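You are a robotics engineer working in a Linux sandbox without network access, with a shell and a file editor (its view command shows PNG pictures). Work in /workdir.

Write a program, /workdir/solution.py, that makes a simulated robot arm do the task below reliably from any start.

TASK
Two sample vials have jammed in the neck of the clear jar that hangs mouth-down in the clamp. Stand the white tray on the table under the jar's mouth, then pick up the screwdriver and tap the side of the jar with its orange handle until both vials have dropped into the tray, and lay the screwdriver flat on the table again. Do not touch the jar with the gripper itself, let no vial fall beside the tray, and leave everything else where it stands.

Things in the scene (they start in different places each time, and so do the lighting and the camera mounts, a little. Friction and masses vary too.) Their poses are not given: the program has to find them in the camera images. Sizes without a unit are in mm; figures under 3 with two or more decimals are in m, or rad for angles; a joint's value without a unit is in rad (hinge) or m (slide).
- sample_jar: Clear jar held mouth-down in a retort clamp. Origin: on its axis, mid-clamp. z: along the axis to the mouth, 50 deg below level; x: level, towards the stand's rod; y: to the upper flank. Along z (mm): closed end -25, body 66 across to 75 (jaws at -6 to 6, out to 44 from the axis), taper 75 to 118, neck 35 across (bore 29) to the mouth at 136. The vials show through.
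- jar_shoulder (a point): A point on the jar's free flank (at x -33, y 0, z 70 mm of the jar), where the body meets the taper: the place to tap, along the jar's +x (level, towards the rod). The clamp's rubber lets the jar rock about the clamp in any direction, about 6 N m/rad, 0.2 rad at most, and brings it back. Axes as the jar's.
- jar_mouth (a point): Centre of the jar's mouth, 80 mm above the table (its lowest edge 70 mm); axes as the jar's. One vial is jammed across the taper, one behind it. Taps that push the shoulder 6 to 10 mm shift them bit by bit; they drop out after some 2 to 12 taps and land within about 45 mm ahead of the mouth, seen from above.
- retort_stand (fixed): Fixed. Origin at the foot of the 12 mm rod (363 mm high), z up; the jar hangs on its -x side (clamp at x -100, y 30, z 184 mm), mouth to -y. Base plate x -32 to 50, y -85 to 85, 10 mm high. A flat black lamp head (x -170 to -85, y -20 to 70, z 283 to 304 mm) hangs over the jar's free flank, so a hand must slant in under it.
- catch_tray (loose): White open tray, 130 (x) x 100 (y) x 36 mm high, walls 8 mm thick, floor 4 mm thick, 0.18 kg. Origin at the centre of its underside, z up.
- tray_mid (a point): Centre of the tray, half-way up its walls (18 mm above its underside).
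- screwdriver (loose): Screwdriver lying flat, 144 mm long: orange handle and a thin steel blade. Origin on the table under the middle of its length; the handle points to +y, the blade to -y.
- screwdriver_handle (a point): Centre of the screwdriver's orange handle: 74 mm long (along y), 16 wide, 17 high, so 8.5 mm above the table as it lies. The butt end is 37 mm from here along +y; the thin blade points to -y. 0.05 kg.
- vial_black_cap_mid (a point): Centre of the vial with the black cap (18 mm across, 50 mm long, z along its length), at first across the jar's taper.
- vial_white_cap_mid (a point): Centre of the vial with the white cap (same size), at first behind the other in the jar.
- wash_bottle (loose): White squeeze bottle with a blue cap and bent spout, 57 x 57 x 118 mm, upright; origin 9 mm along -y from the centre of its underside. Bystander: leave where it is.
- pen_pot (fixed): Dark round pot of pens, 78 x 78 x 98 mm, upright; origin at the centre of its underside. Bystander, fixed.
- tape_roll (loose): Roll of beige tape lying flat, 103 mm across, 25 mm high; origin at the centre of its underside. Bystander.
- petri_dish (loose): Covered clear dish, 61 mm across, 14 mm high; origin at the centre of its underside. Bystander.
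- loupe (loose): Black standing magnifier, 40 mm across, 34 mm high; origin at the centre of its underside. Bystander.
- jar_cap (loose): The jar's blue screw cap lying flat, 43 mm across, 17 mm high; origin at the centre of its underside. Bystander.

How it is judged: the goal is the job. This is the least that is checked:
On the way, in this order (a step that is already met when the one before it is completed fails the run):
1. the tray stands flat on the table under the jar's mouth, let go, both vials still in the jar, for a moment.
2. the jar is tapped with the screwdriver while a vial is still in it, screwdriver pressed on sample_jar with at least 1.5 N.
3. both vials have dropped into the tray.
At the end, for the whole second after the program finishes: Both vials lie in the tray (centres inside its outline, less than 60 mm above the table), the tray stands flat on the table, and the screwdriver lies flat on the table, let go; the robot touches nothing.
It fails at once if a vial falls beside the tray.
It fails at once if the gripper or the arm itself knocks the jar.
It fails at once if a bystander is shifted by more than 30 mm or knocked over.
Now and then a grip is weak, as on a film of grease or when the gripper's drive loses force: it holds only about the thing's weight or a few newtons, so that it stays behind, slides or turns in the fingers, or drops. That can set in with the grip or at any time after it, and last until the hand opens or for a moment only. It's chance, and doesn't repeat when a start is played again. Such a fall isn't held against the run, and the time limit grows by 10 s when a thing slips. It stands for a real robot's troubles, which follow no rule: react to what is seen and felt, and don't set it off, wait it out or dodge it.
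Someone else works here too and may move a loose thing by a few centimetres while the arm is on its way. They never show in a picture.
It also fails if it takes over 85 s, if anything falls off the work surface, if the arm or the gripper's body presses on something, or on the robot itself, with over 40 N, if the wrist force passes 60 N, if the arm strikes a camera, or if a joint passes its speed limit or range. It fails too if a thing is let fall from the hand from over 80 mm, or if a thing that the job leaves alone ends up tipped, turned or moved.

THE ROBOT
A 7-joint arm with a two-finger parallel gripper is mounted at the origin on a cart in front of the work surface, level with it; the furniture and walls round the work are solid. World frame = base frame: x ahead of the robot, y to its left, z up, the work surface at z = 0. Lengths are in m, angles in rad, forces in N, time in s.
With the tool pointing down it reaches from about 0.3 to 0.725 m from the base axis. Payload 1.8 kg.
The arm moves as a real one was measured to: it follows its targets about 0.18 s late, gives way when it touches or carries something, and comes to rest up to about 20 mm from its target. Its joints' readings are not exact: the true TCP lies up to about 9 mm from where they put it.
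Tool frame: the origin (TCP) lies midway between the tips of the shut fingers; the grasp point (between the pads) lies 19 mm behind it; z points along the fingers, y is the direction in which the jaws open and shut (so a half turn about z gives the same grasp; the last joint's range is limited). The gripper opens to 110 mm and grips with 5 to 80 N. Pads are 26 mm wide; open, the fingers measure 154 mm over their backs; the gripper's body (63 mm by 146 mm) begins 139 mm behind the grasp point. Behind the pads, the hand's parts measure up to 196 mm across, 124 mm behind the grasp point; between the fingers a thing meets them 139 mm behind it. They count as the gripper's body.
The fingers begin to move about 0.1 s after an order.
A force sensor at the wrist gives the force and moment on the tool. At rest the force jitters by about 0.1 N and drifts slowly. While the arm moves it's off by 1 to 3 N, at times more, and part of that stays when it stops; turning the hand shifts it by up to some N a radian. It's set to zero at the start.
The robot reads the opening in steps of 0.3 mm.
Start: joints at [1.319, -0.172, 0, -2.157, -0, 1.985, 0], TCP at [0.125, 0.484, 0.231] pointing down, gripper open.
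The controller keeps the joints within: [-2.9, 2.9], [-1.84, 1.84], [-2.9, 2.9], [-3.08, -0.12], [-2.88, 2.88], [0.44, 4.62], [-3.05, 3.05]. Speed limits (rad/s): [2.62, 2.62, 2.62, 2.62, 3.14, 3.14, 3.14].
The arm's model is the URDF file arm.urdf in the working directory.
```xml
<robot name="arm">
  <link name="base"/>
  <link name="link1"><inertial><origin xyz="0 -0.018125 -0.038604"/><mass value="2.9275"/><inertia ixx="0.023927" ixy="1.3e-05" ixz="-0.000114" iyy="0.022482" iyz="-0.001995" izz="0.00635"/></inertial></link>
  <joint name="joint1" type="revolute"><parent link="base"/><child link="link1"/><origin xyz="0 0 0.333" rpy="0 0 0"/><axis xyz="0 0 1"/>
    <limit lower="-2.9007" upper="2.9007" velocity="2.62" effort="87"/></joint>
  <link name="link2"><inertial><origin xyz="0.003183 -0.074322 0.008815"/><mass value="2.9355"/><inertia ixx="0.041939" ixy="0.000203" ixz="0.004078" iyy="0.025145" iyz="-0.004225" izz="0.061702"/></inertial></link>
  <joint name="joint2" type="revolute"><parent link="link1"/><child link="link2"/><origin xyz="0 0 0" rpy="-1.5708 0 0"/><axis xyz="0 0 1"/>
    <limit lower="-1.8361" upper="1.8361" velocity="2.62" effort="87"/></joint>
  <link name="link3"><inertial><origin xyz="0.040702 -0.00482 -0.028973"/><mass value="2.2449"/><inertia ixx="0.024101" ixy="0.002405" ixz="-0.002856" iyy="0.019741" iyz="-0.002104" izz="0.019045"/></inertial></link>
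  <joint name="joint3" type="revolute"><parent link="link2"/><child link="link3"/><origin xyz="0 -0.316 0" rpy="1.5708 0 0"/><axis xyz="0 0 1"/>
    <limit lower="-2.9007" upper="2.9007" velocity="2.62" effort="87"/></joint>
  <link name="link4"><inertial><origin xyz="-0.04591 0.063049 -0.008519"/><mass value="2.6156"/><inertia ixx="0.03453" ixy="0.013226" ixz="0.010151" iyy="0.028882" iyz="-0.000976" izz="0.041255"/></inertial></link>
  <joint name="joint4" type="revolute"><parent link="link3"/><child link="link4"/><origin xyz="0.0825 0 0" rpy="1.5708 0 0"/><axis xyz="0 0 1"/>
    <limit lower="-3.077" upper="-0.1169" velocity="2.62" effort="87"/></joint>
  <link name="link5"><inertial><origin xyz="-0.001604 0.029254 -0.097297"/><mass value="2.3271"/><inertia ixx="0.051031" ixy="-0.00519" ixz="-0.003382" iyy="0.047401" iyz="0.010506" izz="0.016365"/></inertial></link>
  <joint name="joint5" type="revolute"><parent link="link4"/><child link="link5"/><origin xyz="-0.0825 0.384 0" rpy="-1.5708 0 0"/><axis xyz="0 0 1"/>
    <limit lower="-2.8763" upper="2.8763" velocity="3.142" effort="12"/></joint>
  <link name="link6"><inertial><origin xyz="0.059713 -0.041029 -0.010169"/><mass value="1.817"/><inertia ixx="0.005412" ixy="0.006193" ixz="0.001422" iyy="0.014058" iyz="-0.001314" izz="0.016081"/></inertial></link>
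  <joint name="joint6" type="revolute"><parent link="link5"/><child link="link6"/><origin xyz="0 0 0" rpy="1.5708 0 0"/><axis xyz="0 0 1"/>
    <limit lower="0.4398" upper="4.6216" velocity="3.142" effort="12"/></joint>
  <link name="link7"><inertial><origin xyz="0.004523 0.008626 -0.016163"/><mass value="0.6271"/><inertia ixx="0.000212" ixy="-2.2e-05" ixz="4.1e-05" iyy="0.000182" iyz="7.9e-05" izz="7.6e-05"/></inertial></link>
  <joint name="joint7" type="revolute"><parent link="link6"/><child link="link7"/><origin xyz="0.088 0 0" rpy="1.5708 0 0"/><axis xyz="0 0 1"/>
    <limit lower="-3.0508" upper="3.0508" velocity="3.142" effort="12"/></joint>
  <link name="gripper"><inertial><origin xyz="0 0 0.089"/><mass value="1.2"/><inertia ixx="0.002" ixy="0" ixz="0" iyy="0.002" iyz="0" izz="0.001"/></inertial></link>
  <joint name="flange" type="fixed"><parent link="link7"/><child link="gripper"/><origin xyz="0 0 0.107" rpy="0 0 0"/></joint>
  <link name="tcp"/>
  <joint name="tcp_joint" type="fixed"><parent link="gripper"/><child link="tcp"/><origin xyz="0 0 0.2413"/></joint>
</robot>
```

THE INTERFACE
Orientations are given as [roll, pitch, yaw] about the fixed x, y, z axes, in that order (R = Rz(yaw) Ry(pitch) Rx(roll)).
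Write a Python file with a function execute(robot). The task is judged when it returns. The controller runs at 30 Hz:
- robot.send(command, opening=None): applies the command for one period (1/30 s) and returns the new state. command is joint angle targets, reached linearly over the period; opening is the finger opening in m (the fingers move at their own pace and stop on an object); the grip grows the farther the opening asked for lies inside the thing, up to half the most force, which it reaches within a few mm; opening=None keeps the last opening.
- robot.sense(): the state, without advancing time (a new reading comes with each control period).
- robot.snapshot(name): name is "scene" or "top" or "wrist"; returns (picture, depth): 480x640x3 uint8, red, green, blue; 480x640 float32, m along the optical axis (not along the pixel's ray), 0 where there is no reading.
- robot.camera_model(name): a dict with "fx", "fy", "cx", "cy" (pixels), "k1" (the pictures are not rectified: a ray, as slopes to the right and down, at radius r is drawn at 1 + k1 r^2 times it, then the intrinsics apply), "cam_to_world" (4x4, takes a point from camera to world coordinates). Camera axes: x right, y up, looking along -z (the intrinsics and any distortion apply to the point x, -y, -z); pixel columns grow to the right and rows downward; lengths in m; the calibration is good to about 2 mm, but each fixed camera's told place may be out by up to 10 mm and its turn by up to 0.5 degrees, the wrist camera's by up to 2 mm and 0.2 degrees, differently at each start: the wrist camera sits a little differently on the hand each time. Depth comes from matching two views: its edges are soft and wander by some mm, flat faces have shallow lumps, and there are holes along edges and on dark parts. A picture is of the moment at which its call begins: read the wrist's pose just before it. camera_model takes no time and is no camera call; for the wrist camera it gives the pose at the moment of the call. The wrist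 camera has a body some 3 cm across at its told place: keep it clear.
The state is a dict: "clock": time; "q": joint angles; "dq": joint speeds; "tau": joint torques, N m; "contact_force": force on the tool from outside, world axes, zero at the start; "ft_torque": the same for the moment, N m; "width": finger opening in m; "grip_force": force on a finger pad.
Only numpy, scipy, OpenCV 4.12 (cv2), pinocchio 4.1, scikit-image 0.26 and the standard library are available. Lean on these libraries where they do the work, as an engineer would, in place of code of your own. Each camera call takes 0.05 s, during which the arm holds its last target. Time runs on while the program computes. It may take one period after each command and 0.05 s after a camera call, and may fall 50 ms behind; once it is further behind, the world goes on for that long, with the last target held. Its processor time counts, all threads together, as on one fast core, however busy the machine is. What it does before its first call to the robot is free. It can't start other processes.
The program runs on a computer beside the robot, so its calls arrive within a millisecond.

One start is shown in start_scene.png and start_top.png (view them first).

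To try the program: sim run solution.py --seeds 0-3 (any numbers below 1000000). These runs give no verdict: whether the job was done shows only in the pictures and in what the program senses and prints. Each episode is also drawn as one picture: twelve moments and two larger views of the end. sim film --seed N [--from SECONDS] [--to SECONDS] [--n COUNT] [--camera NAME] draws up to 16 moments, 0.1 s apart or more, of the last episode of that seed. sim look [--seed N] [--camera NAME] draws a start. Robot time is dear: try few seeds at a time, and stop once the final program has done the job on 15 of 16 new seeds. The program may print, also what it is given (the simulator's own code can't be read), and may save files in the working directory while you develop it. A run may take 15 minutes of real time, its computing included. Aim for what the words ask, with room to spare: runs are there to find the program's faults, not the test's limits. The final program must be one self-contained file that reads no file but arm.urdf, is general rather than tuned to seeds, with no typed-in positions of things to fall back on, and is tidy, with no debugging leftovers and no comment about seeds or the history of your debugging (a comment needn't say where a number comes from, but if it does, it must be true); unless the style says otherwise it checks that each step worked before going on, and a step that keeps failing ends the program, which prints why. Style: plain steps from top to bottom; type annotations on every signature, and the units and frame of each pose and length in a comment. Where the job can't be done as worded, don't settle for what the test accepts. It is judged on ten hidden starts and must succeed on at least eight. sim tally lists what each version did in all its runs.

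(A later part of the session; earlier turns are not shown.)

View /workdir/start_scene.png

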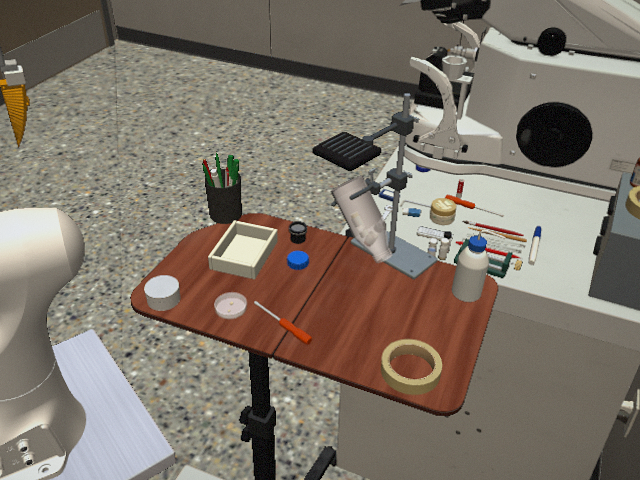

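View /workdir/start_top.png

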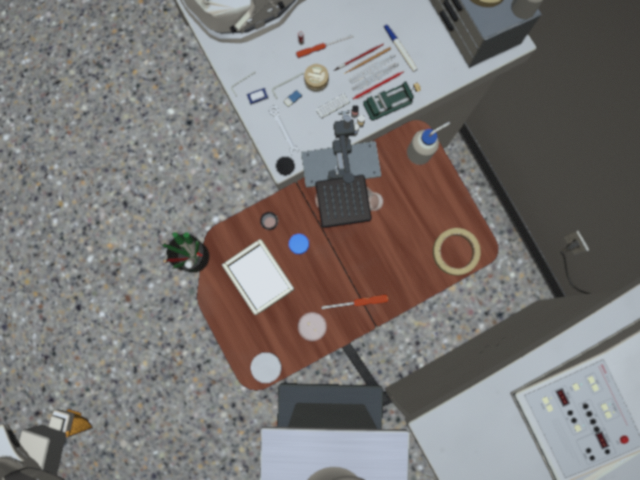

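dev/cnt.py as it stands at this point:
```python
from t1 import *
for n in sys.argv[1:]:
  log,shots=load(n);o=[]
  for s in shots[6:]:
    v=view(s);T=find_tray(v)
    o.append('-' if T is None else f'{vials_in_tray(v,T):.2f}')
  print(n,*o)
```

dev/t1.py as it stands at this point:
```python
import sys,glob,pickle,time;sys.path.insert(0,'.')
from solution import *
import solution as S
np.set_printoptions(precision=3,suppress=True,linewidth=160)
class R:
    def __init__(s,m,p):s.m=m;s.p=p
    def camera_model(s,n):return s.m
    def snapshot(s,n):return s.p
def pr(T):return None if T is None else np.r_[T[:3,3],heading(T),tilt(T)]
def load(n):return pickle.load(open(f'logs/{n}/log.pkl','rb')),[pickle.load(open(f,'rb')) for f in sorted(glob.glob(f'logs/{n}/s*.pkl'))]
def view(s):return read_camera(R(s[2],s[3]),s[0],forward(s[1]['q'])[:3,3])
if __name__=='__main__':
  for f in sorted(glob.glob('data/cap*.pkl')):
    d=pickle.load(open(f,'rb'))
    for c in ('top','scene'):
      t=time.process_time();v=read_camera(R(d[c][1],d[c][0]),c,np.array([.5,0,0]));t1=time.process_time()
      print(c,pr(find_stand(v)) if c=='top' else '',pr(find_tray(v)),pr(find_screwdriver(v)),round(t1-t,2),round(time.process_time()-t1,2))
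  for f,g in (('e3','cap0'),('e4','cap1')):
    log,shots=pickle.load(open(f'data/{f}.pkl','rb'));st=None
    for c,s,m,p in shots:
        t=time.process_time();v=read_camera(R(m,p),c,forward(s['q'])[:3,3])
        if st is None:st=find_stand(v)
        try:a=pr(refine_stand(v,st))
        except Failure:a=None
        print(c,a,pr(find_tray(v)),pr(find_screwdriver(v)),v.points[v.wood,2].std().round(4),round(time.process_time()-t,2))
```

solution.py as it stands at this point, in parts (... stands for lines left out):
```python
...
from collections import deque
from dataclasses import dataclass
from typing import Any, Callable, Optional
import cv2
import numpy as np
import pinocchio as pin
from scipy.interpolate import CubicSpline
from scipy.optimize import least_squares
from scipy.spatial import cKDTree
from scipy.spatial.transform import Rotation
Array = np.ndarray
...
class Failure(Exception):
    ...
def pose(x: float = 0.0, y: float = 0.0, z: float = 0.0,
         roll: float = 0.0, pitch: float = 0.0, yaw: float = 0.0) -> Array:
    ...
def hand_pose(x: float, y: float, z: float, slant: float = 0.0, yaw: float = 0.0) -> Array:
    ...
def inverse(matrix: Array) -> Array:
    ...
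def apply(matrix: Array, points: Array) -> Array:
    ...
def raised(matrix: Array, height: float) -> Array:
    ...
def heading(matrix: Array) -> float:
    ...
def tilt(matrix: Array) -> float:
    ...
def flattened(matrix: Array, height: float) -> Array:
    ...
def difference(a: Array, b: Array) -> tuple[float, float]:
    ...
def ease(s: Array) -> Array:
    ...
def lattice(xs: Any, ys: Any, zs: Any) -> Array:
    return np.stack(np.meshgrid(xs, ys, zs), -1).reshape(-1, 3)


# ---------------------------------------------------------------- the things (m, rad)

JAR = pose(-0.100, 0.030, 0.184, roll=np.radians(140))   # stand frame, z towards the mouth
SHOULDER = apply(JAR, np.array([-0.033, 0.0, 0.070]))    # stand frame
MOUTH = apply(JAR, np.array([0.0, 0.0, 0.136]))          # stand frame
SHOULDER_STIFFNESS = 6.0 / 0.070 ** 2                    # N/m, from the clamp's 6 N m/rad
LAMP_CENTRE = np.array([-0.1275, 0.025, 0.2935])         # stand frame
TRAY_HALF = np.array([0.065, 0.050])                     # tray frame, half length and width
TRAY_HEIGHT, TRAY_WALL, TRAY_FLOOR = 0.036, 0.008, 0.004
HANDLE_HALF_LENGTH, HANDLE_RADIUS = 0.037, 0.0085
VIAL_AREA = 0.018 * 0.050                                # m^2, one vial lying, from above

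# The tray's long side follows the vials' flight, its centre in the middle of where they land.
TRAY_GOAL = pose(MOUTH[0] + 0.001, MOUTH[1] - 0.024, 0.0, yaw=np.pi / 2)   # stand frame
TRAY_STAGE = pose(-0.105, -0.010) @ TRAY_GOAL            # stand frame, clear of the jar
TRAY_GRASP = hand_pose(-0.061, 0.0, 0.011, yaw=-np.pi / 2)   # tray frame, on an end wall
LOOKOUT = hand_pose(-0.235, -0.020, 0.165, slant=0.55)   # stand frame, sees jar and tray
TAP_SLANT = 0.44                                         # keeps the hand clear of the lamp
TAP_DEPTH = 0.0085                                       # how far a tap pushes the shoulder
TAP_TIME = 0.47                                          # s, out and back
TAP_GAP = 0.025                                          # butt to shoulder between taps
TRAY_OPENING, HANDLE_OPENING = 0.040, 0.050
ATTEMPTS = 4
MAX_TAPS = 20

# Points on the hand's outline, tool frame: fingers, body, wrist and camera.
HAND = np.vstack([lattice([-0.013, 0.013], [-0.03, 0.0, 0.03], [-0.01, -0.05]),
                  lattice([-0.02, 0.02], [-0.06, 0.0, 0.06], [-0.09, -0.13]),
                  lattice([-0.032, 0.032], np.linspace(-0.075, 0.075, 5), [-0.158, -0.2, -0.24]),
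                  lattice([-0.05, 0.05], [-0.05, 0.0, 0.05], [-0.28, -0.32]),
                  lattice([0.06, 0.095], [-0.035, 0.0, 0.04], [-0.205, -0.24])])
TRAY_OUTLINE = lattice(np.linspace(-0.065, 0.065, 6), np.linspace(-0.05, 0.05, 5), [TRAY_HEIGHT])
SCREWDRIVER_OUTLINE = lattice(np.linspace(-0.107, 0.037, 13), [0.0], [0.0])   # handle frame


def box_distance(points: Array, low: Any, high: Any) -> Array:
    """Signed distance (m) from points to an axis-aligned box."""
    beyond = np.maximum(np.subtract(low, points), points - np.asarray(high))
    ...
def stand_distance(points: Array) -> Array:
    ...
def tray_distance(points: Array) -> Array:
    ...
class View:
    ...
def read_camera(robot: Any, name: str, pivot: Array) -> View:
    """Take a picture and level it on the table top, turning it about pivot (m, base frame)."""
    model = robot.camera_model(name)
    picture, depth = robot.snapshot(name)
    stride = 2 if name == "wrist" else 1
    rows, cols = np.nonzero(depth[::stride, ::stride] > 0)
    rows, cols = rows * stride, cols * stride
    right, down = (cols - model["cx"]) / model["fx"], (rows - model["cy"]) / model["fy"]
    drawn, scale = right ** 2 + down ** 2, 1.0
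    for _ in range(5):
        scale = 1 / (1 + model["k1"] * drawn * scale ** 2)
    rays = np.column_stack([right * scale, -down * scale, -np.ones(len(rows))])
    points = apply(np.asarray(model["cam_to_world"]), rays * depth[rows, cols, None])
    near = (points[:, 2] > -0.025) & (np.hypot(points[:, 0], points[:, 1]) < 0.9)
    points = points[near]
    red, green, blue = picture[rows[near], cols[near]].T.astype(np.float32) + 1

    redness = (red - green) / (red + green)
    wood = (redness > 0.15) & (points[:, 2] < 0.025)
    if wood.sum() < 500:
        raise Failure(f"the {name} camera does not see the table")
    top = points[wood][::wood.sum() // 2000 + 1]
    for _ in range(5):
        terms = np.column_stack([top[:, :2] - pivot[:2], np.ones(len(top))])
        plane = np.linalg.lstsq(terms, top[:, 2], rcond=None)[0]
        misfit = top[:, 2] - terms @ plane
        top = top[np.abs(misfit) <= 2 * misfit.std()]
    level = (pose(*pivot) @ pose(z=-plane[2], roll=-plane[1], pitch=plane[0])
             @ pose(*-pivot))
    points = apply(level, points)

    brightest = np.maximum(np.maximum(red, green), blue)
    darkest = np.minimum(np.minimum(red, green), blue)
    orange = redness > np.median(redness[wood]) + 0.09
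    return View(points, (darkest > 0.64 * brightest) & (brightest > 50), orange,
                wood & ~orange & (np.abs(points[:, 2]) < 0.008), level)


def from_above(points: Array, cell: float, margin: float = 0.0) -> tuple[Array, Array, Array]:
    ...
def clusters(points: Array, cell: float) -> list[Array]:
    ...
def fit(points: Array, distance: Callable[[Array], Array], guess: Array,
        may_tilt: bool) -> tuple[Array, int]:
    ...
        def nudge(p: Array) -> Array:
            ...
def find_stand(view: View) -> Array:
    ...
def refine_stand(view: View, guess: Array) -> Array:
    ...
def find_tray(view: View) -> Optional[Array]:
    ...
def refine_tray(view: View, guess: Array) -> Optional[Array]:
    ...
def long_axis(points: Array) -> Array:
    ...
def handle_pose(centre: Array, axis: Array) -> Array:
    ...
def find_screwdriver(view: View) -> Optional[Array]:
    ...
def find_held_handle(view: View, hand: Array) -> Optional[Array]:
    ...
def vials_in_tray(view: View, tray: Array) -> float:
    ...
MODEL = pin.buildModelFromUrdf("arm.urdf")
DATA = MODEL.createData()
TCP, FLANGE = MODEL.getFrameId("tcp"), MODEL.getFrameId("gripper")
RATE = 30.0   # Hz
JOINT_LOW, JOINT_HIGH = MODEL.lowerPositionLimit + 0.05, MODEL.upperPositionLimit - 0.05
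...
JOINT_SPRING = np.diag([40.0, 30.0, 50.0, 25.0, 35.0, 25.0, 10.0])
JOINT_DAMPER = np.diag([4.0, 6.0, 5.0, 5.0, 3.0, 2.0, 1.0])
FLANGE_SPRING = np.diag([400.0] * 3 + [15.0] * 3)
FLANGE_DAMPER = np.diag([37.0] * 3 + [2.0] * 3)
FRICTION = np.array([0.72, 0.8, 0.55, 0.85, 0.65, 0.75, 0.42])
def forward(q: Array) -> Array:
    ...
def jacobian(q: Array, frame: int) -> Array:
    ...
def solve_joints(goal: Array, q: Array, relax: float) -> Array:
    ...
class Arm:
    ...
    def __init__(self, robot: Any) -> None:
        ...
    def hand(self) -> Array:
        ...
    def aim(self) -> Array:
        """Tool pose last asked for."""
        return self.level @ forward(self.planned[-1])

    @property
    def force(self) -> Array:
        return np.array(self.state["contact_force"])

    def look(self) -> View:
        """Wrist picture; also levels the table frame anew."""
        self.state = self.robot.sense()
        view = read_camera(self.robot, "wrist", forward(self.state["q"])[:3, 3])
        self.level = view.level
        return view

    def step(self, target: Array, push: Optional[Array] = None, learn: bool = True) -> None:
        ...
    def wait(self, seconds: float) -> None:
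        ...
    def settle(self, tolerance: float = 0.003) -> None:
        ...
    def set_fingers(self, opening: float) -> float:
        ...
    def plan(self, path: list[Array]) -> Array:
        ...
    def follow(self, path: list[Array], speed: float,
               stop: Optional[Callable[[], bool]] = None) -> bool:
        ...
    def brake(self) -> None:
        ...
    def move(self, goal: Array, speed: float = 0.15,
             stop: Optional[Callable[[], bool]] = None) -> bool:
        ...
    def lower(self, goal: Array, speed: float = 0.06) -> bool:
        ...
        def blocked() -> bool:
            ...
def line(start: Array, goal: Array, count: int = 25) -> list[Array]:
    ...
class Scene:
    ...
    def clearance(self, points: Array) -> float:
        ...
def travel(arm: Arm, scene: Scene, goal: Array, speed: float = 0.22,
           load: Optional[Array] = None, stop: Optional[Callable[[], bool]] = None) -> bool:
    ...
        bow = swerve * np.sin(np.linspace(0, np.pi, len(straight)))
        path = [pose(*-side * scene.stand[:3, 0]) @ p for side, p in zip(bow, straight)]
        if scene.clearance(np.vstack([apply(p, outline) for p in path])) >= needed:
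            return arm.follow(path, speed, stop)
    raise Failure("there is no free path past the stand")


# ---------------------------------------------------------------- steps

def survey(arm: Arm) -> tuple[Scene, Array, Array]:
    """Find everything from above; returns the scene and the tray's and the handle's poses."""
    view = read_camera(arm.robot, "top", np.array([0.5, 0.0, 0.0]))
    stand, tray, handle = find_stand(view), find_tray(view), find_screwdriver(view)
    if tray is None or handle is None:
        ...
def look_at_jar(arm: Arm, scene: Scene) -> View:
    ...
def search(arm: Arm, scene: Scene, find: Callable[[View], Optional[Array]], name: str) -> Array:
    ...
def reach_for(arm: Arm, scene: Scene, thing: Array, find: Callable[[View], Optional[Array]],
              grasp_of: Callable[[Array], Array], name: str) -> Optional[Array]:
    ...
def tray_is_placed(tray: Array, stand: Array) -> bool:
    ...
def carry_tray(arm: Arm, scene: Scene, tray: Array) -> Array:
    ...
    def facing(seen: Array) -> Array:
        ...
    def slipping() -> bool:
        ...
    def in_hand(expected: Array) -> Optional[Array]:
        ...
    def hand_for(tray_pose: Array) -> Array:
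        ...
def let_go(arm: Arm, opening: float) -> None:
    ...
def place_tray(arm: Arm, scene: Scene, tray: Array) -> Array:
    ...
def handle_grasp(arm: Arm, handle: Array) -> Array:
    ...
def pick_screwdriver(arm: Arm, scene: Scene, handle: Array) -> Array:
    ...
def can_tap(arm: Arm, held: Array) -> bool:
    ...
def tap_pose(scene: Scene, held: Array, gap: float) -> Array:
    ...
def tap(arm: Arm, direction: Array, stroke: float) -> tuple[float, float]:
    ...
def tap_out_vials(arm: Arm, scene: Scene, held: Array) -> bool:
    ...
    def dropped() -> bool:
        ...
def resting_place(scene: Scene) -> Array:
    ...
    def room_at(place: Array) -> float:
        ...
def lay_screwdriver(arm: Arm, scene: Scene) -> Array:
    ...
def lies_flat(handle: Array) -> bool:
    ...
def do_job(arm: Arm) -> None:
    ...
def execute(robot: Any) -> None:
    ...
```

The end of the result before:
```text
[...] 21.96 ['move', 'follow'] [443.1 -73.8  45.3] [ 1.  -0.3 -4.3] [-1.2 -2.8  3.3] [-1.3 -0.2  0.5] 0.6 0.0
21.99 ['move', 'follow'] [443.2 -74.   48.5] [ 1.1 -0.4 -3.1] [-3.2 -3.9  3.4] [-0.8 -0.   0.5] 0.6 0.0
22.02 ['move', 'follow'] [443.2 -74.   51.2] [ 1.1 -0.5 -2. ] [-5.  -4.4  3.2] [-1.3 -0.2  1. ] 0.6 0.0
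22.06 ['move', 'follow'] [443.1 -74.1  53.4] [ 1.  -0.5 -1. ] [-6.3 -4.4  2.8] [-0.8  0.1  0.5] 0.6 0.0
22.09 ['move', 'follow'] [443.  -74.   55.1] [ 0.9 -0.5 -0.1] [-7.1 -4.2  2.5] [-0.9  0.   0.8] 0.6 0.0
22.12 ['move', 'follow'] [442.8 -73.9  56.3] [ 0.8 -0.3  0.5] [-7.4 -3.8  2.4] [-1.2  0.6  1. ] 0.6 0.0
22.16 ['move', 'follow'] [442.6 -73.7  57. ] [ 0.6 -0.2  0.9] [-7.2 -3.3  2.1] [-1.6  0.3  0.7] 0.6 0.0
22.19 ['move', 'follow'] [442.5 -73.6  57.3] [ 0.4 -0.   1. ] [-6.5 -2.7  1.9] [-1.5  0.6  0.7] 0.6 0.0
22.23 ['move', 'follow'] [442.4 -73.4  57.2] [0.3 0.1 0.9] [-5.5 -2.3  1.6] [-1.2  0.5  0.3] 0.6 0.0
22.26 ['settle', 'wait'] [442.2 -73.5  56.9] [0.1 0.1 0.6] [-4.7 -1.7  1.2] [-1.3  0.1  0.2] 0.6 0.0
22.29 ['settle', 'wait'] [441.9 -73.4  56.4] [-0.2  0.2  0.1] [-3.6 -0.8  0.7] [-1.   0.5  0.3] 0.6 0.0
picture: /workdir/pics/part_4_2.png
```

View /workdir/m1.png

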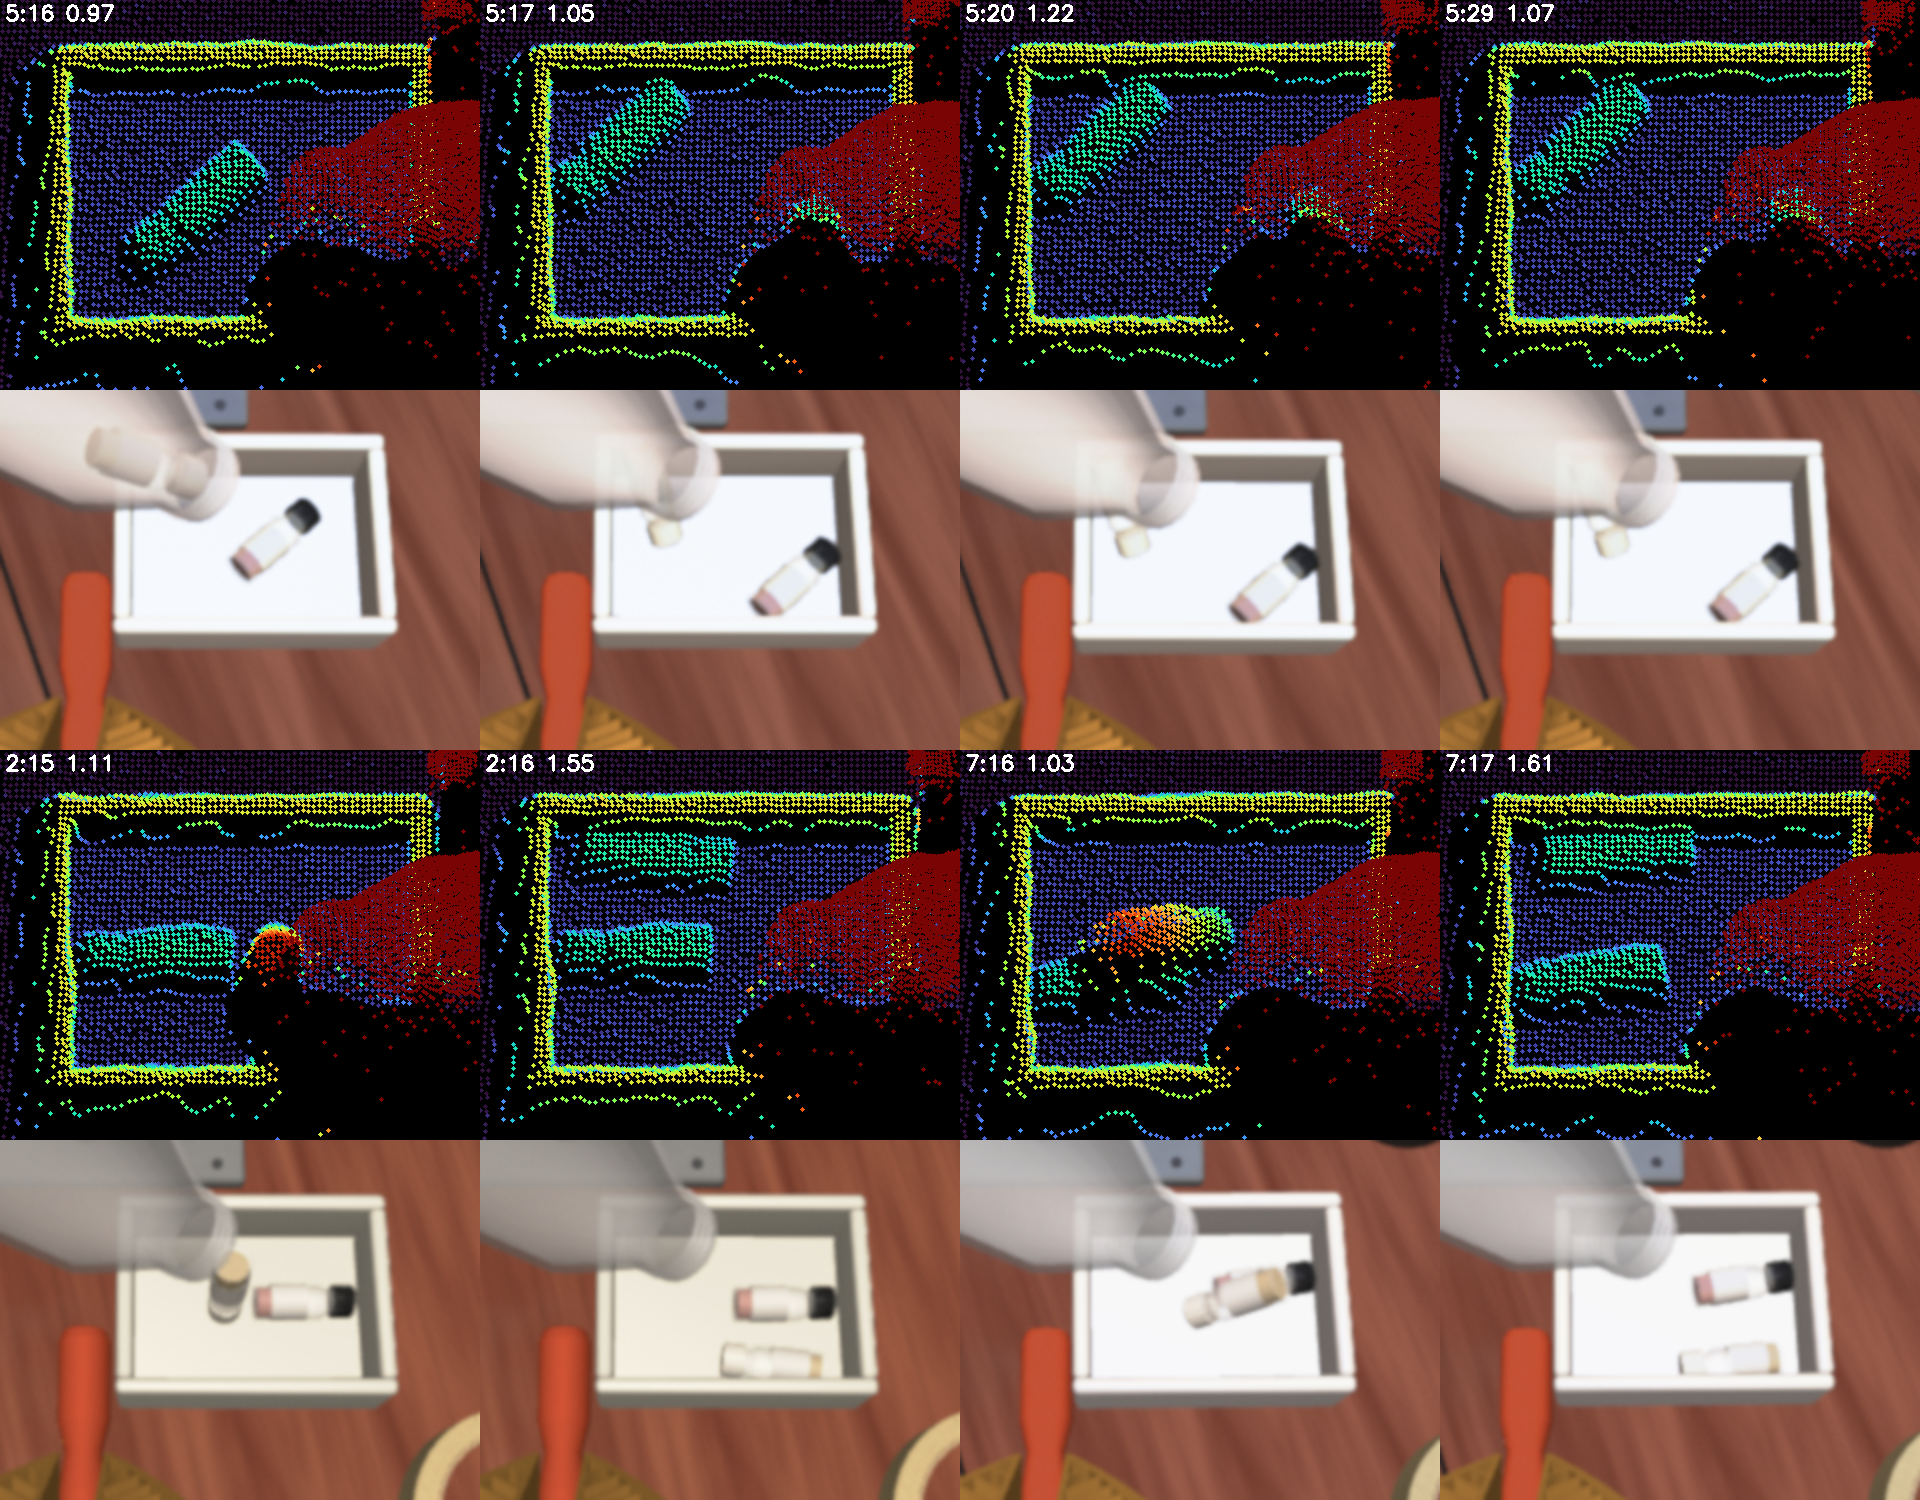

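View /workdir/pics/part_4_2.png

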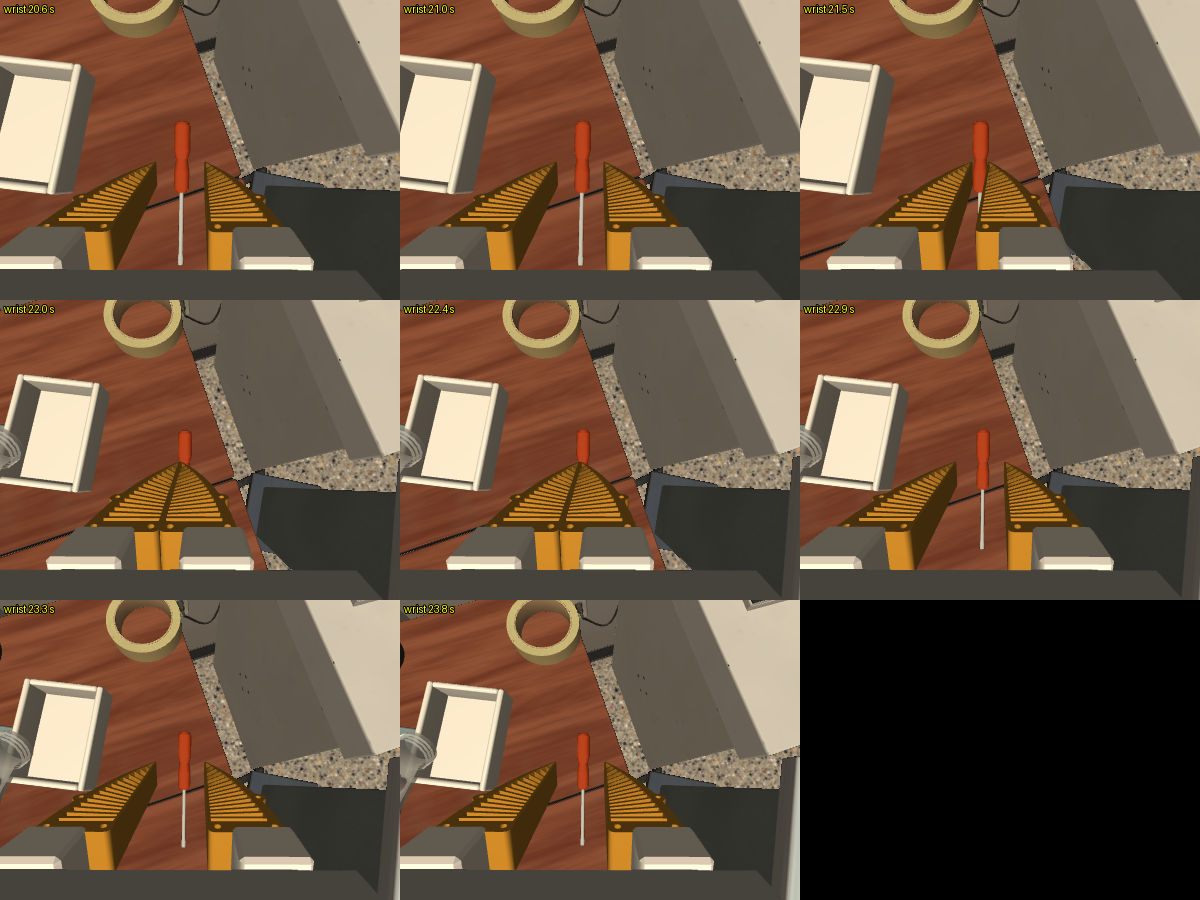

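```bash
cd /workdir; python - <<'E'
s=open('solution.py').read()
def rep(a,b):
    global s
    assert a in s,a
    s=s.replace(a,b)
rep('''    stride = 2 if name == "wrist" else 1
    rows, cols = np.nonzero(depth[::stride, ::stride] > 0)
''','''    valid, stride = depth > 0, 1
    if name == "wrist":
        # Close up there are points to spare: drop those that float between near and far at edges.
        square = np.ones((3, 3), np.uint8)
        spread = cv2.dilate(depth, square) - cv2.erode(np.where(valid, depth, 9.0), square)
        valid, stride = valid & (spread < 0.035 * depth), 2
    rows, cols = np.nonzero(valid[::stride, ::stride])
''')
a=s.index('TAP_SLANT = 0.44');b=s.index('TRAY_OUTLINE =')
s=s[:a]+'''SIDE_VIEW = hand_pose(-0.225, -0.125, 0.135, slant=0.44)  # stand frame, sees under the jar
TAP_SLANT = 0.44      # keeps the hand clear of the lamp
TAP_GAP = 0.025       # run-up between butt and shoulder
TAP_DEPTH = 0.0085    # how far a tap pushes the shoulder
TAP_TIME = 0.47       # s, out and back: it takes a jolt to shift the vials
MAX_TAPS = 24
ATTEMPTS = 4
HOVER = 0.065         # height of the hand above a grasp while it looks
VIEW_OPENING = 0.060  # lets the camera see between the fingers
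TRAY_OPENING, HANDLE_OPENING = 0.030, 0.038

# Points on the hand's outline, tool frame: fingers, their holders, body, wrist and camera.
HAND = np.vstack([lattice([-0.013, 0.013], [-0.035, 0.0, 0.035], [-0.01, -0.05]),
                  lattice([-0.02, 0.02], [-0.065, 0.0, 0.065], [-0.10, -0.135]),
                  lattice([-0.032, 0.032], np.linspace(-0.075, 0.075, 5), [-0.158, -0.2, -0.24]),
                  lattice([-0.05, 0.05], [-0.05, 0.0, 0.05], [-0.28, -0.32]),
                  lattice([0.06, 0.095], [-0.035, 0.0, 0.04], [-0.205, -0.24])])
'''+s[b:]
rep('''    def look(self)''','''    def grip_is_weak(self) -> bool:
        return self.state["grip_force"] < 15.0

    def look(self)''')
a=s.index('# ---------------------------------------------------------------- steps')
s=s[:a]+'''def is_reachable(arm: Arm, scene: Scene, grasp: Array) -> bool:
    """Can the hand hover over a grasp pose and come down to it, with room to spare?"""
    hover = raised(grasp, HOVER)
    if scene.clearance(np.vstack([apply(grasp, HAND), apply(hover, HAND)])) < 0.018:
        return False
    try:
        arm.plan(line(arm.aim, hover) + line(hover, grasp, 5))
    except Failure:
        return False
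    return True


# ---------------------------------------------------------------- steps: looking and reaching

def survey(arm: Arm) -> tuple[Scene, Array, Array]:
    """Find everything from above; returns the scene and the tray's and the handle's poses."""
    view = read_camera(arm.robot, "top", np.zeros(3))
    stand, tray, handle = find_stand(view), find_tray(view), find_screwdriver(view)
    if tray is None or handle is None:
        raise Failure("the tray or the screwdriver is not to be seen")
    local = apply(inverse(stand), view.points)
    off_stand = np.hypot(local[:, 0] + 0.07, local[:, 1]) > 0.15
    off_robot = view.points[:, 0] > arm.hand[0, 3] + 0.18
    tall = view.points[(view.points[:, 2] > 0.06) & off_stand & off_robot]
    return Scene(stand, cKDTree(tall), view.points[view.wood]), tray, handle


def look_at_jar(arm: Arm, scene: Scene) -> None:
    """Take the empty hand to the lookout and measure the stand from there."""
    arm.opening = VIEW_OPENING
    travel(arm, scene, scene.stand @ LOOKOUT, speed=0.3)
    arm.settle(0.01)
    scene.stand = refine_stand(arm.look(), scene.stand)


def search(arm: Arm, scene: Scene, find: Callable[[View], Optional[Array]], name: str) -> Array:
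    """Pose of a thing, looked for from where the hand is, then from higher up with all cameras."""
    found = find(arm.look())
    for x, y in ((-0.30, -0.06), (-0.28, 0.12)):   # m, stand frame
        if found is None:
            travel(arm, scene, scene.stand @ hand_pose(x, y, 0.20, slant=0.2))
            arm.settle(0.01)
            found = find(arm.look())
        for camera in ("scene", "top"):
            if found is None:
                found = find(read_camera(arm.robot, camera, scene.stand[:3, 3]))
    if found is None:
        raise Failure(f"the {name} is lost")
    return found


def reach_for(arm: Arm, scene: Scene, thing: Array, find: Callable[[View], Optional[Array]],
              grasp_of: Callable[[Array], Array], opening: float, name: str) -> tuple[Array, bool]:
    """Hover until a thing is seen right below, then lower the fingers, opening (m) apart.

    Returns the thing's pose, and whether the fingers came down without meeting anything.
    """
    arm.opening = VIEW_OPENING
    grasp = grasp_of(thing)
    for _ in range(ATTEMPTS):
        travel(arm, scene, raised(grasp, HOVER))
        arm.settle(0.006)
        thing = search(arm, scene, find, name)
        grasp = grasp_of(thing)
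        distance, angle = difference(raised(grasp, HOVER), arm.aim)
        if distance < 0.010 and angle < 0.15:
            arm.opening = opening
            return thing, arm.lower(grasp, 0.07)
    raise Failure(f"the {name} does not lie still")


def let_go(arm: Arm, opening: float) -> None:
    """Open the fingers to opening (m) and lift them clear of the low things on the table."""
    arm.set_fingers(opening)
    arm.move(raised(arm.aim, max(HOVER + 0.01 - arm.aim[2, 3], 0.01)))
    arm.opening = VIEW_OPENING
    arm.wait(0.2)
    arm.settle(0.01)


# ---------------------------------------------------------------- steps: the tray

def tray_is_placed(tray: Array, scene: Scene, tolerance: float) -> bool:
    """Does the tray stand flat, within tolerance (m) of its place under the mouth?"""
    offset = inverse(scene.stand @ TRAY_GOAL) @ tray
    print(f"DBG tray {np.round(offset[:3,3]*1e3,1)} {offset[1,0]:.3f} {tilt(tray):.3f}") if tolerance < 0.012 else None
    return bool(np.abs(offset[:2, 3]).max() < tolerance and abs(offset[1, 0]) < 0.2
                and tilt(tray) < 0.04 and abs(tray[2, 3]) < 0.004)


def find_held_tray(arm: Arm, expected: Array) -> Optional[Array]:
    """Pose (tool frame) of the tray, if it is still firmly held about as expected (tool frame)."""
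    arm.settle(0.006)
    tray = refine_tray(arm.look(), arm.hand @ expected)
    if tray is None or arm.grip_is_weak() or abs(arm.state["width"] - TRAY_WALL) > 0.004:
        return None
    held = inverse(arm.hand) @ tray
    return held if difference(held, inverse(TRAY_GRASP))[1] < 0.2 else None


def carry_tray(arm: Arm, scene: Scene) -> bool:
    """Carry the gripped tray under the mouth and set it down; False if it slipped on the way."""
    held = inverse(TRAY_GRASP)   # tray in the tool frame
    start, stage, goal = arm.aim @ held, scene.stand @ TRAY_STAGE, scene.stand @ TRAY_GOAL
    lifted = flattened(start, max(start[2, 3], 0.0) + 0.052)
    # Tray poses and speeds (m/s): over the low bystanders, then in under the jar.
    legs = [(lifted, 0.08), (flattened(stage, 0.052), 0.15), (flattened(stage, 0.020), 0.06),
            (flattened(goal, 0.012), 0.1)]
    if scene.clearance(apply(lifted, TRAY_OUTLINE)) < 0.015:   # already under the jar
        legs = [(flattened(start, 0.015), 0.04), legs[-1]]
    for tray, speed in legs:
        arrived = False
        for _ in range(ATTEMPTS):
            if not arrived:
                arrived = travel(arm, scene, tray @ inverse(held), speed, apply(held, TRAY_OUTLINE),
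                                 arm.grip_is_weak)
                held = find_held_tray(arm, held)
                if held is None:
                    return False
        if not arrived:
            return False
    arm.lower(flattened(goal, -0.0005) @ inverse(held), 0.018)
    return True


def place_tray(arm: Arm, scene: Scene, tray: Array) -> None:
    """Stand the tray, last seen at the given pose, under the jar's mouth."""
    def grasp_of(seen: Array) -> Array:
        """Tool pose on the end wall that will come to face away from the jar."""
        other_end = np.cos(heading(seen) - heading(scene.stand) - 0.4) < 0
        return seen @ pose(yaw=np.pi * other_end) @ TRAY_GRASP

    for _ in range(ATTEMPTS):
        tray, reached = reach_for(arm, scene, tray, find_tray, grasp_of, TRAY_OPENING, "tray")
        if not reached or abs(arm.set_fingers(0.0) - TRAY_WALL) > 0.004:
            print("The fingers missed the tray's wall.")
        elif not carry_tray(arm, scene):
            print("The tray slipped.")
            if arm.state["width"] > TRAY_WALL / 2:
                arm.lower(raised(arm.aim, TRAY_GRASP[2, 3] + 0.004 - arm.aim[2, 3]), 0.04)
        near_jar = difference(arm.hand @ inverse(TRAY_GRASP), scene.stand @ TRAY_GOAL)[0] < 0.03
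        let_go(arm, TRAY_OPENING)
        if near_jar:
            look_at_jar(arm, scene)
        tray = search(arm, scene, find_tray, "tray")
        if tray_is_placed(tray, scene, 0.010):
            return
    raise Failure("the tray could not be stood under the jar's mouth")


# ---------------------------------------------------------------- steps: the screwdriver

def lies_flat(handle: Array) -> bool:
    return tilt(handle) < 0.1 and handle[2, 3] < HANDLE_RADIUS + 0.004


def handle_grasp(slant: float) -> Array:
    """Tool pose (handle frame) on the handle's blade end, slanted (rad) towards the butt.

    The fingers' lower corner stays 1.5 mm above the handle's underside.
    """
    return hand_pose(-0.018, 0.0, 0.013 * np.sin(slant) + 0.0015 - HANDLE_RADIUS, slant)


def pick_screwdriver(arm: Arm, scene: Scene, handle: Array) -> Array:
    """Lift the screwdriver, last seen at the given pose; returns the grasp (handle frame)."""
    def resting(seen: Array) -> Array:
        return flattened(seen, HANDLE_RADIUS) if lies_flat(seen) else seen

    def grasp_of(seen: Array) -> Array:
        for slant in (0.38, 0.28, 0.5, 0.15, 0.62, 0.0):
            grasp = resting(seen) @ handle_grasp(slant)
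            if is_reachable(arm, scene, grasp):
                return grasp
        raise Failure("the screwdriver lies out of reach")

    for _ in range(ATTEMPTS):
        handle, reached = reach_for(arm, scene, handle, find_screwdriver, grasp_of, HANDLE_OPENING,
                                    "screwdriver")
        grasp = arm.aim
        if reached and 0.011 < arm.set_fingers(0.0) < 0.021:
            if arm.move(raised(grasp, HOVER), 0.08, arm.grip_is_weak):
                return inverse(resting(handle)) @ grasp
            if arm.state["width"] > 0.002:
                arm.lower(grasp, 0.04)
        print("The screwdriver did not come up in the fingers.")
        let_go(arm, HANDLE_OPENING)
        handle = search(arm, scene, find_screwdriver, "screwdriver")
    raise Failure("the screwdriver could not be picked up")


def butt_in_hand(arm: Arm, view: View) -> Optional[Array]:
    """Centre of the butt (m, tool frame), if it is gripped firmly and well ahead of the fingers."""
    held = find_held_handle(view, arm.hand)
    if held is None or arm.grip_is_weak() or arm.state["width"] < 0.011:
        return None
    butt = held @ pose(HANDLE_HALF_LENGTH)
    at_work = hand_pose(0.0, 0.0, 0.0, TAP_SLANT) @ butt
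    return butt[:3, 3] if at_work[0, 3] > 0.042 and tilt(at_work) < 0.35 else None


def tap_pose(scene: Scene, butt: Array) -> Array:
    """Tool pose that holds the butt (m, tool frame) a run-up short of the jar's shoulder."""
    return scene.stand @ hand_pose(SHOULDER[0] - TAP_GAP, *SHOULDER[1:], TAP_SLANT) @ pose(*-butt)


def tap(arm: Arm, start: Array, direction: Array, stroke: float) -> tuple[float, float]:
    """Swing the hand out to stroke (m) beyond the pose start, along direction, and back.

    Returns how far beyond start it really went (m) and the force against it out there (N).
    """
    joints = arm.plan(line(arm.aim, pose(*stroke * direction) @ start, 4))
    spline = CubicSpline(np.linspace(0, 1, len(joints)), joints)
    swing = np.sin(np.linspace(0, np.pi, round(TAP_TIME * RATE) + 1)[1:]) ** 2
    before, advances, forces = arm.force, [], []
    for share in np.r_[swing, np.zeros(4)]:
        push = SHOULDER_STIFFNESS * max(TAP_DEPTH - (1 - share) * stroke, 0.0)
        arm.step(spline(share), push * direction, learn=False)
        advances.append((arm.hand - start)[:3, 3] @ direction)
        forces.append((before - arm.force) @ direction)
    return max(advances), np.array(forces)[np.array(advances) > max(advances) - 0.003].max()


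def tap_out_vials(arm: Arm, scene: Scene) -> Optional[bool]:
    """Tap the jar with the lifted screwdriver, counting the vials in the tray after every tap.

    Returns whether both were seen there, or None if grip or tray must be put right first.
    """
    def go(goal: Array) -> bool:
        arrived = travel(arm, scene, goal, 0.15, butt[None], arm.grip_is_weak)
        arm.settle(0.003)
        return arrived

    arm.settle(0.006)
    butt = butt_in_hand(arm, arm.look())
    if butt is None or not go(pose(*-0.01 * scene.stand[:3, 0]) @ tap_pose(scene, butt)):
        print("The screwdriver slipped.")
        return None
    view = arm.look()
    scene.stand = refine_stand(view, scene.stand)
    direction = scene.stand[:3, 0]
    stroke, taps_since_first, misses = TAP_GAP + TAP_DEPTH / 2, 0, 0

    for _ in range(MAX_TAPS):
        tray = refine_tray(view, scene.stand @ TRAY_GOAL)
        if tray is None or not tray_is_placed(tray, scene, 0.015):
            print("The tray is out of place.")
            return None
        seen = butt_in_hand(arm, view)
        if seen is None:
            print("The screwdriver slipped.")
            return None
        butt = seen if np.linalg.norm(seen - butt) > 0.004 else (3 * butt + seen) / 4
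        start = tap_pose(scene, butt)
        if difference(start, arm.aim)[0] > 0.002 and not go(start):
            view = arm.look()
            continue

        advance, force = tap(arm, start, direction, stroke)
        print(f"DBG t={arm.state['clock']:.1f} stroke {stroke*1e3:.1f} depth {(advance-TAP_GAP)*1e3:.1f} f {force:.1f} butt {np.round(seen*1e3,1)}", end=" ")
        stroke += 0.7 * (TAP_GAP + TAP_DEPTH - advance)
        stroke = np.clip(stroke, TAP_GAP, TAP_GAP + TAP_DEPTH)
        misses = misses + 1 if force < 0.5 else 0
        if misses == ATTEMPTS:
            print("The taps do not meet the jar.")
            return None
        arm.wait(0.25)
        arm.settle(0.003)

        view = arm.look()
        vials = vials_in_tray(view, tray)
        taps_since_first += vials > 0.3
        if vials < BOTH_VIALS and taps_since_first % 3 == 2:   # the jar may be hiding one
            go(scene.stand @ SIDE_VIEW)
            view = arm.look()
            tray = refine_tray(view, tray)
            print(f"({vials:.2f})", end=" ")
            vials = vials if tray is None else vials_in_tray(view, tray)
        print(f"vials {vials:.2f}")
        if vials >= BOTH_VIALS:
            return True
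        if taps_since_first > MAX_TAPS / 2:
            break
    return False


def resting_place(arm: Arm, scene: Scene, grasp: Array) -> Array:
    """Tool pose that lays the screwdriver, held with grasp (handle frame), on a bare spot."""
    cell = 0.005
    local = apply(inverse(scene.stand), scene.free)
    under_tray = (np.abs(apply(inverse(TRAY_GOAL), local)[:, :2]) < TRAY_HALF).all(axis=1)
    image, _, corner = from_above(local[~under_tray], cell, margin=0.3)
    image = cv2.morphologyEx(image, cv2.MORPH_CLOSE, np.ones((3, 3), np.uint8))
    room = cell * cv2.distanceTransform(image, cv2.DIST_L2, 3)   # m to an edge or another thing

    def room_at(place: Array) -> float:
        cells = np.round((apply(place, SCREWDRIVER_OUTLINE)[:, :2] - corner) / cell).astype(int)
        return room[cells[:, 0], cells[:, 1]].min()

    places = [pose(x, y, yaw=yaw) for yaw in (-0.3, -0.7, -1.1, -1.5)   # handle, stand frame
              for x in np.arange(-0.20, -0.30, -0.015) for y in np.arange(-0.16, 0.0, 0.02)]
    for place in sorted(places, key=room_at, reverse=True):
        goal = flattened(scene.stand @ place, HANDLE_RADIUS) @ grasp
        if room_at(place) > 0.015 and is_reachable(arm, scene, goal):
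            print(f"DBG room {room_at(place):.3f} {place[:2,3]} {heading(place):.1f}")
            return goal
    raise Failure("there is no bare spot to lay the screwdriver on")


def lay_screwdriver(arm: Arm, scene: Scene, grasp: Array) -> Array:
    """Lay the screwdriver down, if it is still held; returns the pose its handle is seen at."""
    def dropped() -> bool:
        return arm.state["width"] < 0.002

    if not dropped():
        goal = resting_place(arm, scene, grasp)
        if travel(arm, scene, raised(goal, HOVER), 0.15, apply(inverse(grasp), SCREWDRIVER_OUTLINE),
                  dropped):
            arm.settle(0.006)
            arm.look()
            arm.lower(goal, 0.05)
    let_go(arm, HANDLE_OPENING)
    return search(arm, scene, find_screwdriver, "screwdriver")


# ---------------------------------------------------------------- the job

def do_job(arm: Arm) -> None:
    # 1. Find the things, and stand the tray under the jar's mouth.
    scene, tray, handle = survey(arm)
    look_at_jar(arm, scene)
    place_tray(arm, scene, tray)

    # 2. Pick the screwdriver up, tap the vials out and lay it down.  Start over after a mishap.
    for _ in range(ATTEMPTS):
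        grasp = pick_screwdriver(arm, scene, handle)
        emptied = tap_out_vials(arm, scene)
        handle = lay_screwdriver(arm, scene, grasp)
        if emptied is not None:
            break
        tray = find_tray(arm.look())
        if tray is None or not tray_is_placed(tray, scene, 0.010):
            look_at_jar(arm, scene)
            tray = search(arm, scene, find_tray, "tray")
            if not tray_is_placed(tray, scene, 0.010):
                place_tray(arm, scene, tray)

    # 3. See that the screwdriver lies flat; it may have dropped onto something.
    for _ in range(ATTEMPTS):
        if not lies_flat(handle):
            handle = lay_screwdriver(arm, scene, pick_screwdriver(arm, scene, handle))
    if not lies_flat(handle):
        raise Failure("the screwdriver does not come to lie flat")
    if not emptied:
        raise Failure("for all the tapping, two vials are not to be seen in the tray")


def execute(robot: Any) -> None:
    try:
        do_job(Arm(robot))
        print("Done: both vials are in the tray and the screwdriver lies on the table.")
    except Failure as failure:
        print(f"Stopped: {failure}.")
'''
rep("\n\n# The tray's long side","\nBOTH_VIALS = 1.2                                         # more vial areas than one vial can cover\n\n# The tray's long side")
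open('solution.py','w').write(s)
E
python dev/cnt.py 1 2 3 4 5 6 7; cat > dev/hb.py <<'E'
from t1 import *
np.set_printoptions(precision=1)
for n in sys.argv[1:]:
  log,shots=load(n);o=[]
  for s in shots[6:]:
    if s[1]['grip_force']<15 or s[1]['width']<.01:continue
    v=view(s);h=find_held_handle(v,v.level@forward(s[1]['q']))
    o.append(np.r_[(h@pose(.037))[:3,3]*1e3,h[2,0]*100])
  print(n,np.mean(o,0),np.std(o,0),np.ptp(o,axis=0))
E
python dev/hb.py 1 2 3 4 5 6 7; python dev/t1.py | grep wrist
```

```text
1 0.00 0.00 0.00 0.00 0.00 0.00 0.00 0.00 0.00 0.00 0.00 0.88 1.71 1.67 1.68 1.64
2 0.00 0.00 0.00 0.00 0.00 0.00 0.00 0.00 0.00 1.04 1.61 1.57
3 0.00 0.00 0.00 0.00 0.00 0.00 0.00 0.00 0.00 0.00 0.00 0.00 0.85 1.37 1.44
4 0.00 0.00 0.00 0.00 0.00 0.00 0.00 0.00 0.00 0.00 0.00 0.00 0.00 0.77 1.63 1.62 1.71 1.57
5 0.00 0.00 0.00 0.00 0.00 0.00 0.00 0.00 0.00 0.00 0.85 1.03 1.06 1.10 0.99 1.03 1.08 1.16 1.15 1.05 1.00 1.13 1.06 1.06
6 0.00 0.00 0.00 0.00 0.00 0.00 0.00 0.00 0.78 1.58 1.54 1.47 1.50
7 0.00 0.00 0.00 0.00 0.00 0.00 0.00 0.00 0.00 0.93 0.91 1.58 1.48 1.49 1.47
1 [42.9 -0.5 15.6 37.7] [0.6 0.2 0.5 1.2] [1.6 0.6 1.5 3.8]
2 [46.7  0.6 17.1 36. ] [0.7 0.1 0.6 1.6] [1.9 0.3 1.6 4.4]
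3 [47.5  0.9 16.8 34.7] [0.1 0.1 0.4 0.8] [0.4 0.3 1.1 2.6]
4 [47.7  1.2 16.8 35.5] [0.4 0.2 1.1 1.9] [1.4 0.8 2.8 5.2]
5 [47.6  1.4 18.4 37.1] [0.7 0.1 1.  2.1] [2.1 0.4 3.  5.8]
6 [45.8  0.2 17.3 36.3] [0.5 0.2 0.2 0.7] [1.4 0.5 0.6 2.7]
7 [46.1  1.3 17.7 36.3] [0.3 0.1 0.9 1.6] [0.9 0.3 2.3 5.2]
wrist [0.71  0.022 0.    0.447 0.   ] [0.455 0.181 0.    3.04  0.004] None 0.001 0.19
wrist [0.711 0.025 0.001 0.45  0.   ] [0.455 0.179 0.    2.956 0.002] None 0.0009 0.2
wrist None None [ 0.426 -0.109  0.009 -1.337  0.023] 0.0009 0.16
wrist None None [ 0.426 -0.108  0.009 -1.341  0.018] 0.0008 0.1
wrist [0.702 0.03  0.    0.42  0.   ] [0.454 0.18  0.    3.046 0.004] None 0.0009 0.19
wrist [0.671 0.054 0.    0.378 0.   ] [0.453 0.181 0.    3.055 0.002] None 0.0008 0.21
wrist [0.702 0.03  0.    0.405 0.   ] [0.454 0.18  0.    3.05  0.001] None 0.0009 0.19
wrist [ 0.699 -0.016  0.     0.045  0.   ] [0.461 0.172 0.    0.154 0.004] None 0.001 0.2
wrist [ 0.701 -0.013  0.     0.043  0.   ] [0.462 0.174 0.    0.158 0.003] None 0.0009 0.21
wrist [ 0.703 -0.008 -0.     0.048  0.   ] None [ 0.444 -0.091  0.009 -1.397  0.017] 0.0009 0.17
wrist None None None 0.0008 0.12
wrist [ 0.698 -0.015  0.     0.024  0.   ] [0.477 0.163 0.    0.152 0.002] None 0.0009 0.2
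wrist [ 0.696 -0.006  0.     0.003  0.   ] [0.477 0.164 0.    0.155 0.001] None 0.0008 0.19
wrist [ 0.698 -0.001  0.     0.042  0.   ] [0.476 0.163 0.    0.147 0.002] None 0.0009 0.18
```

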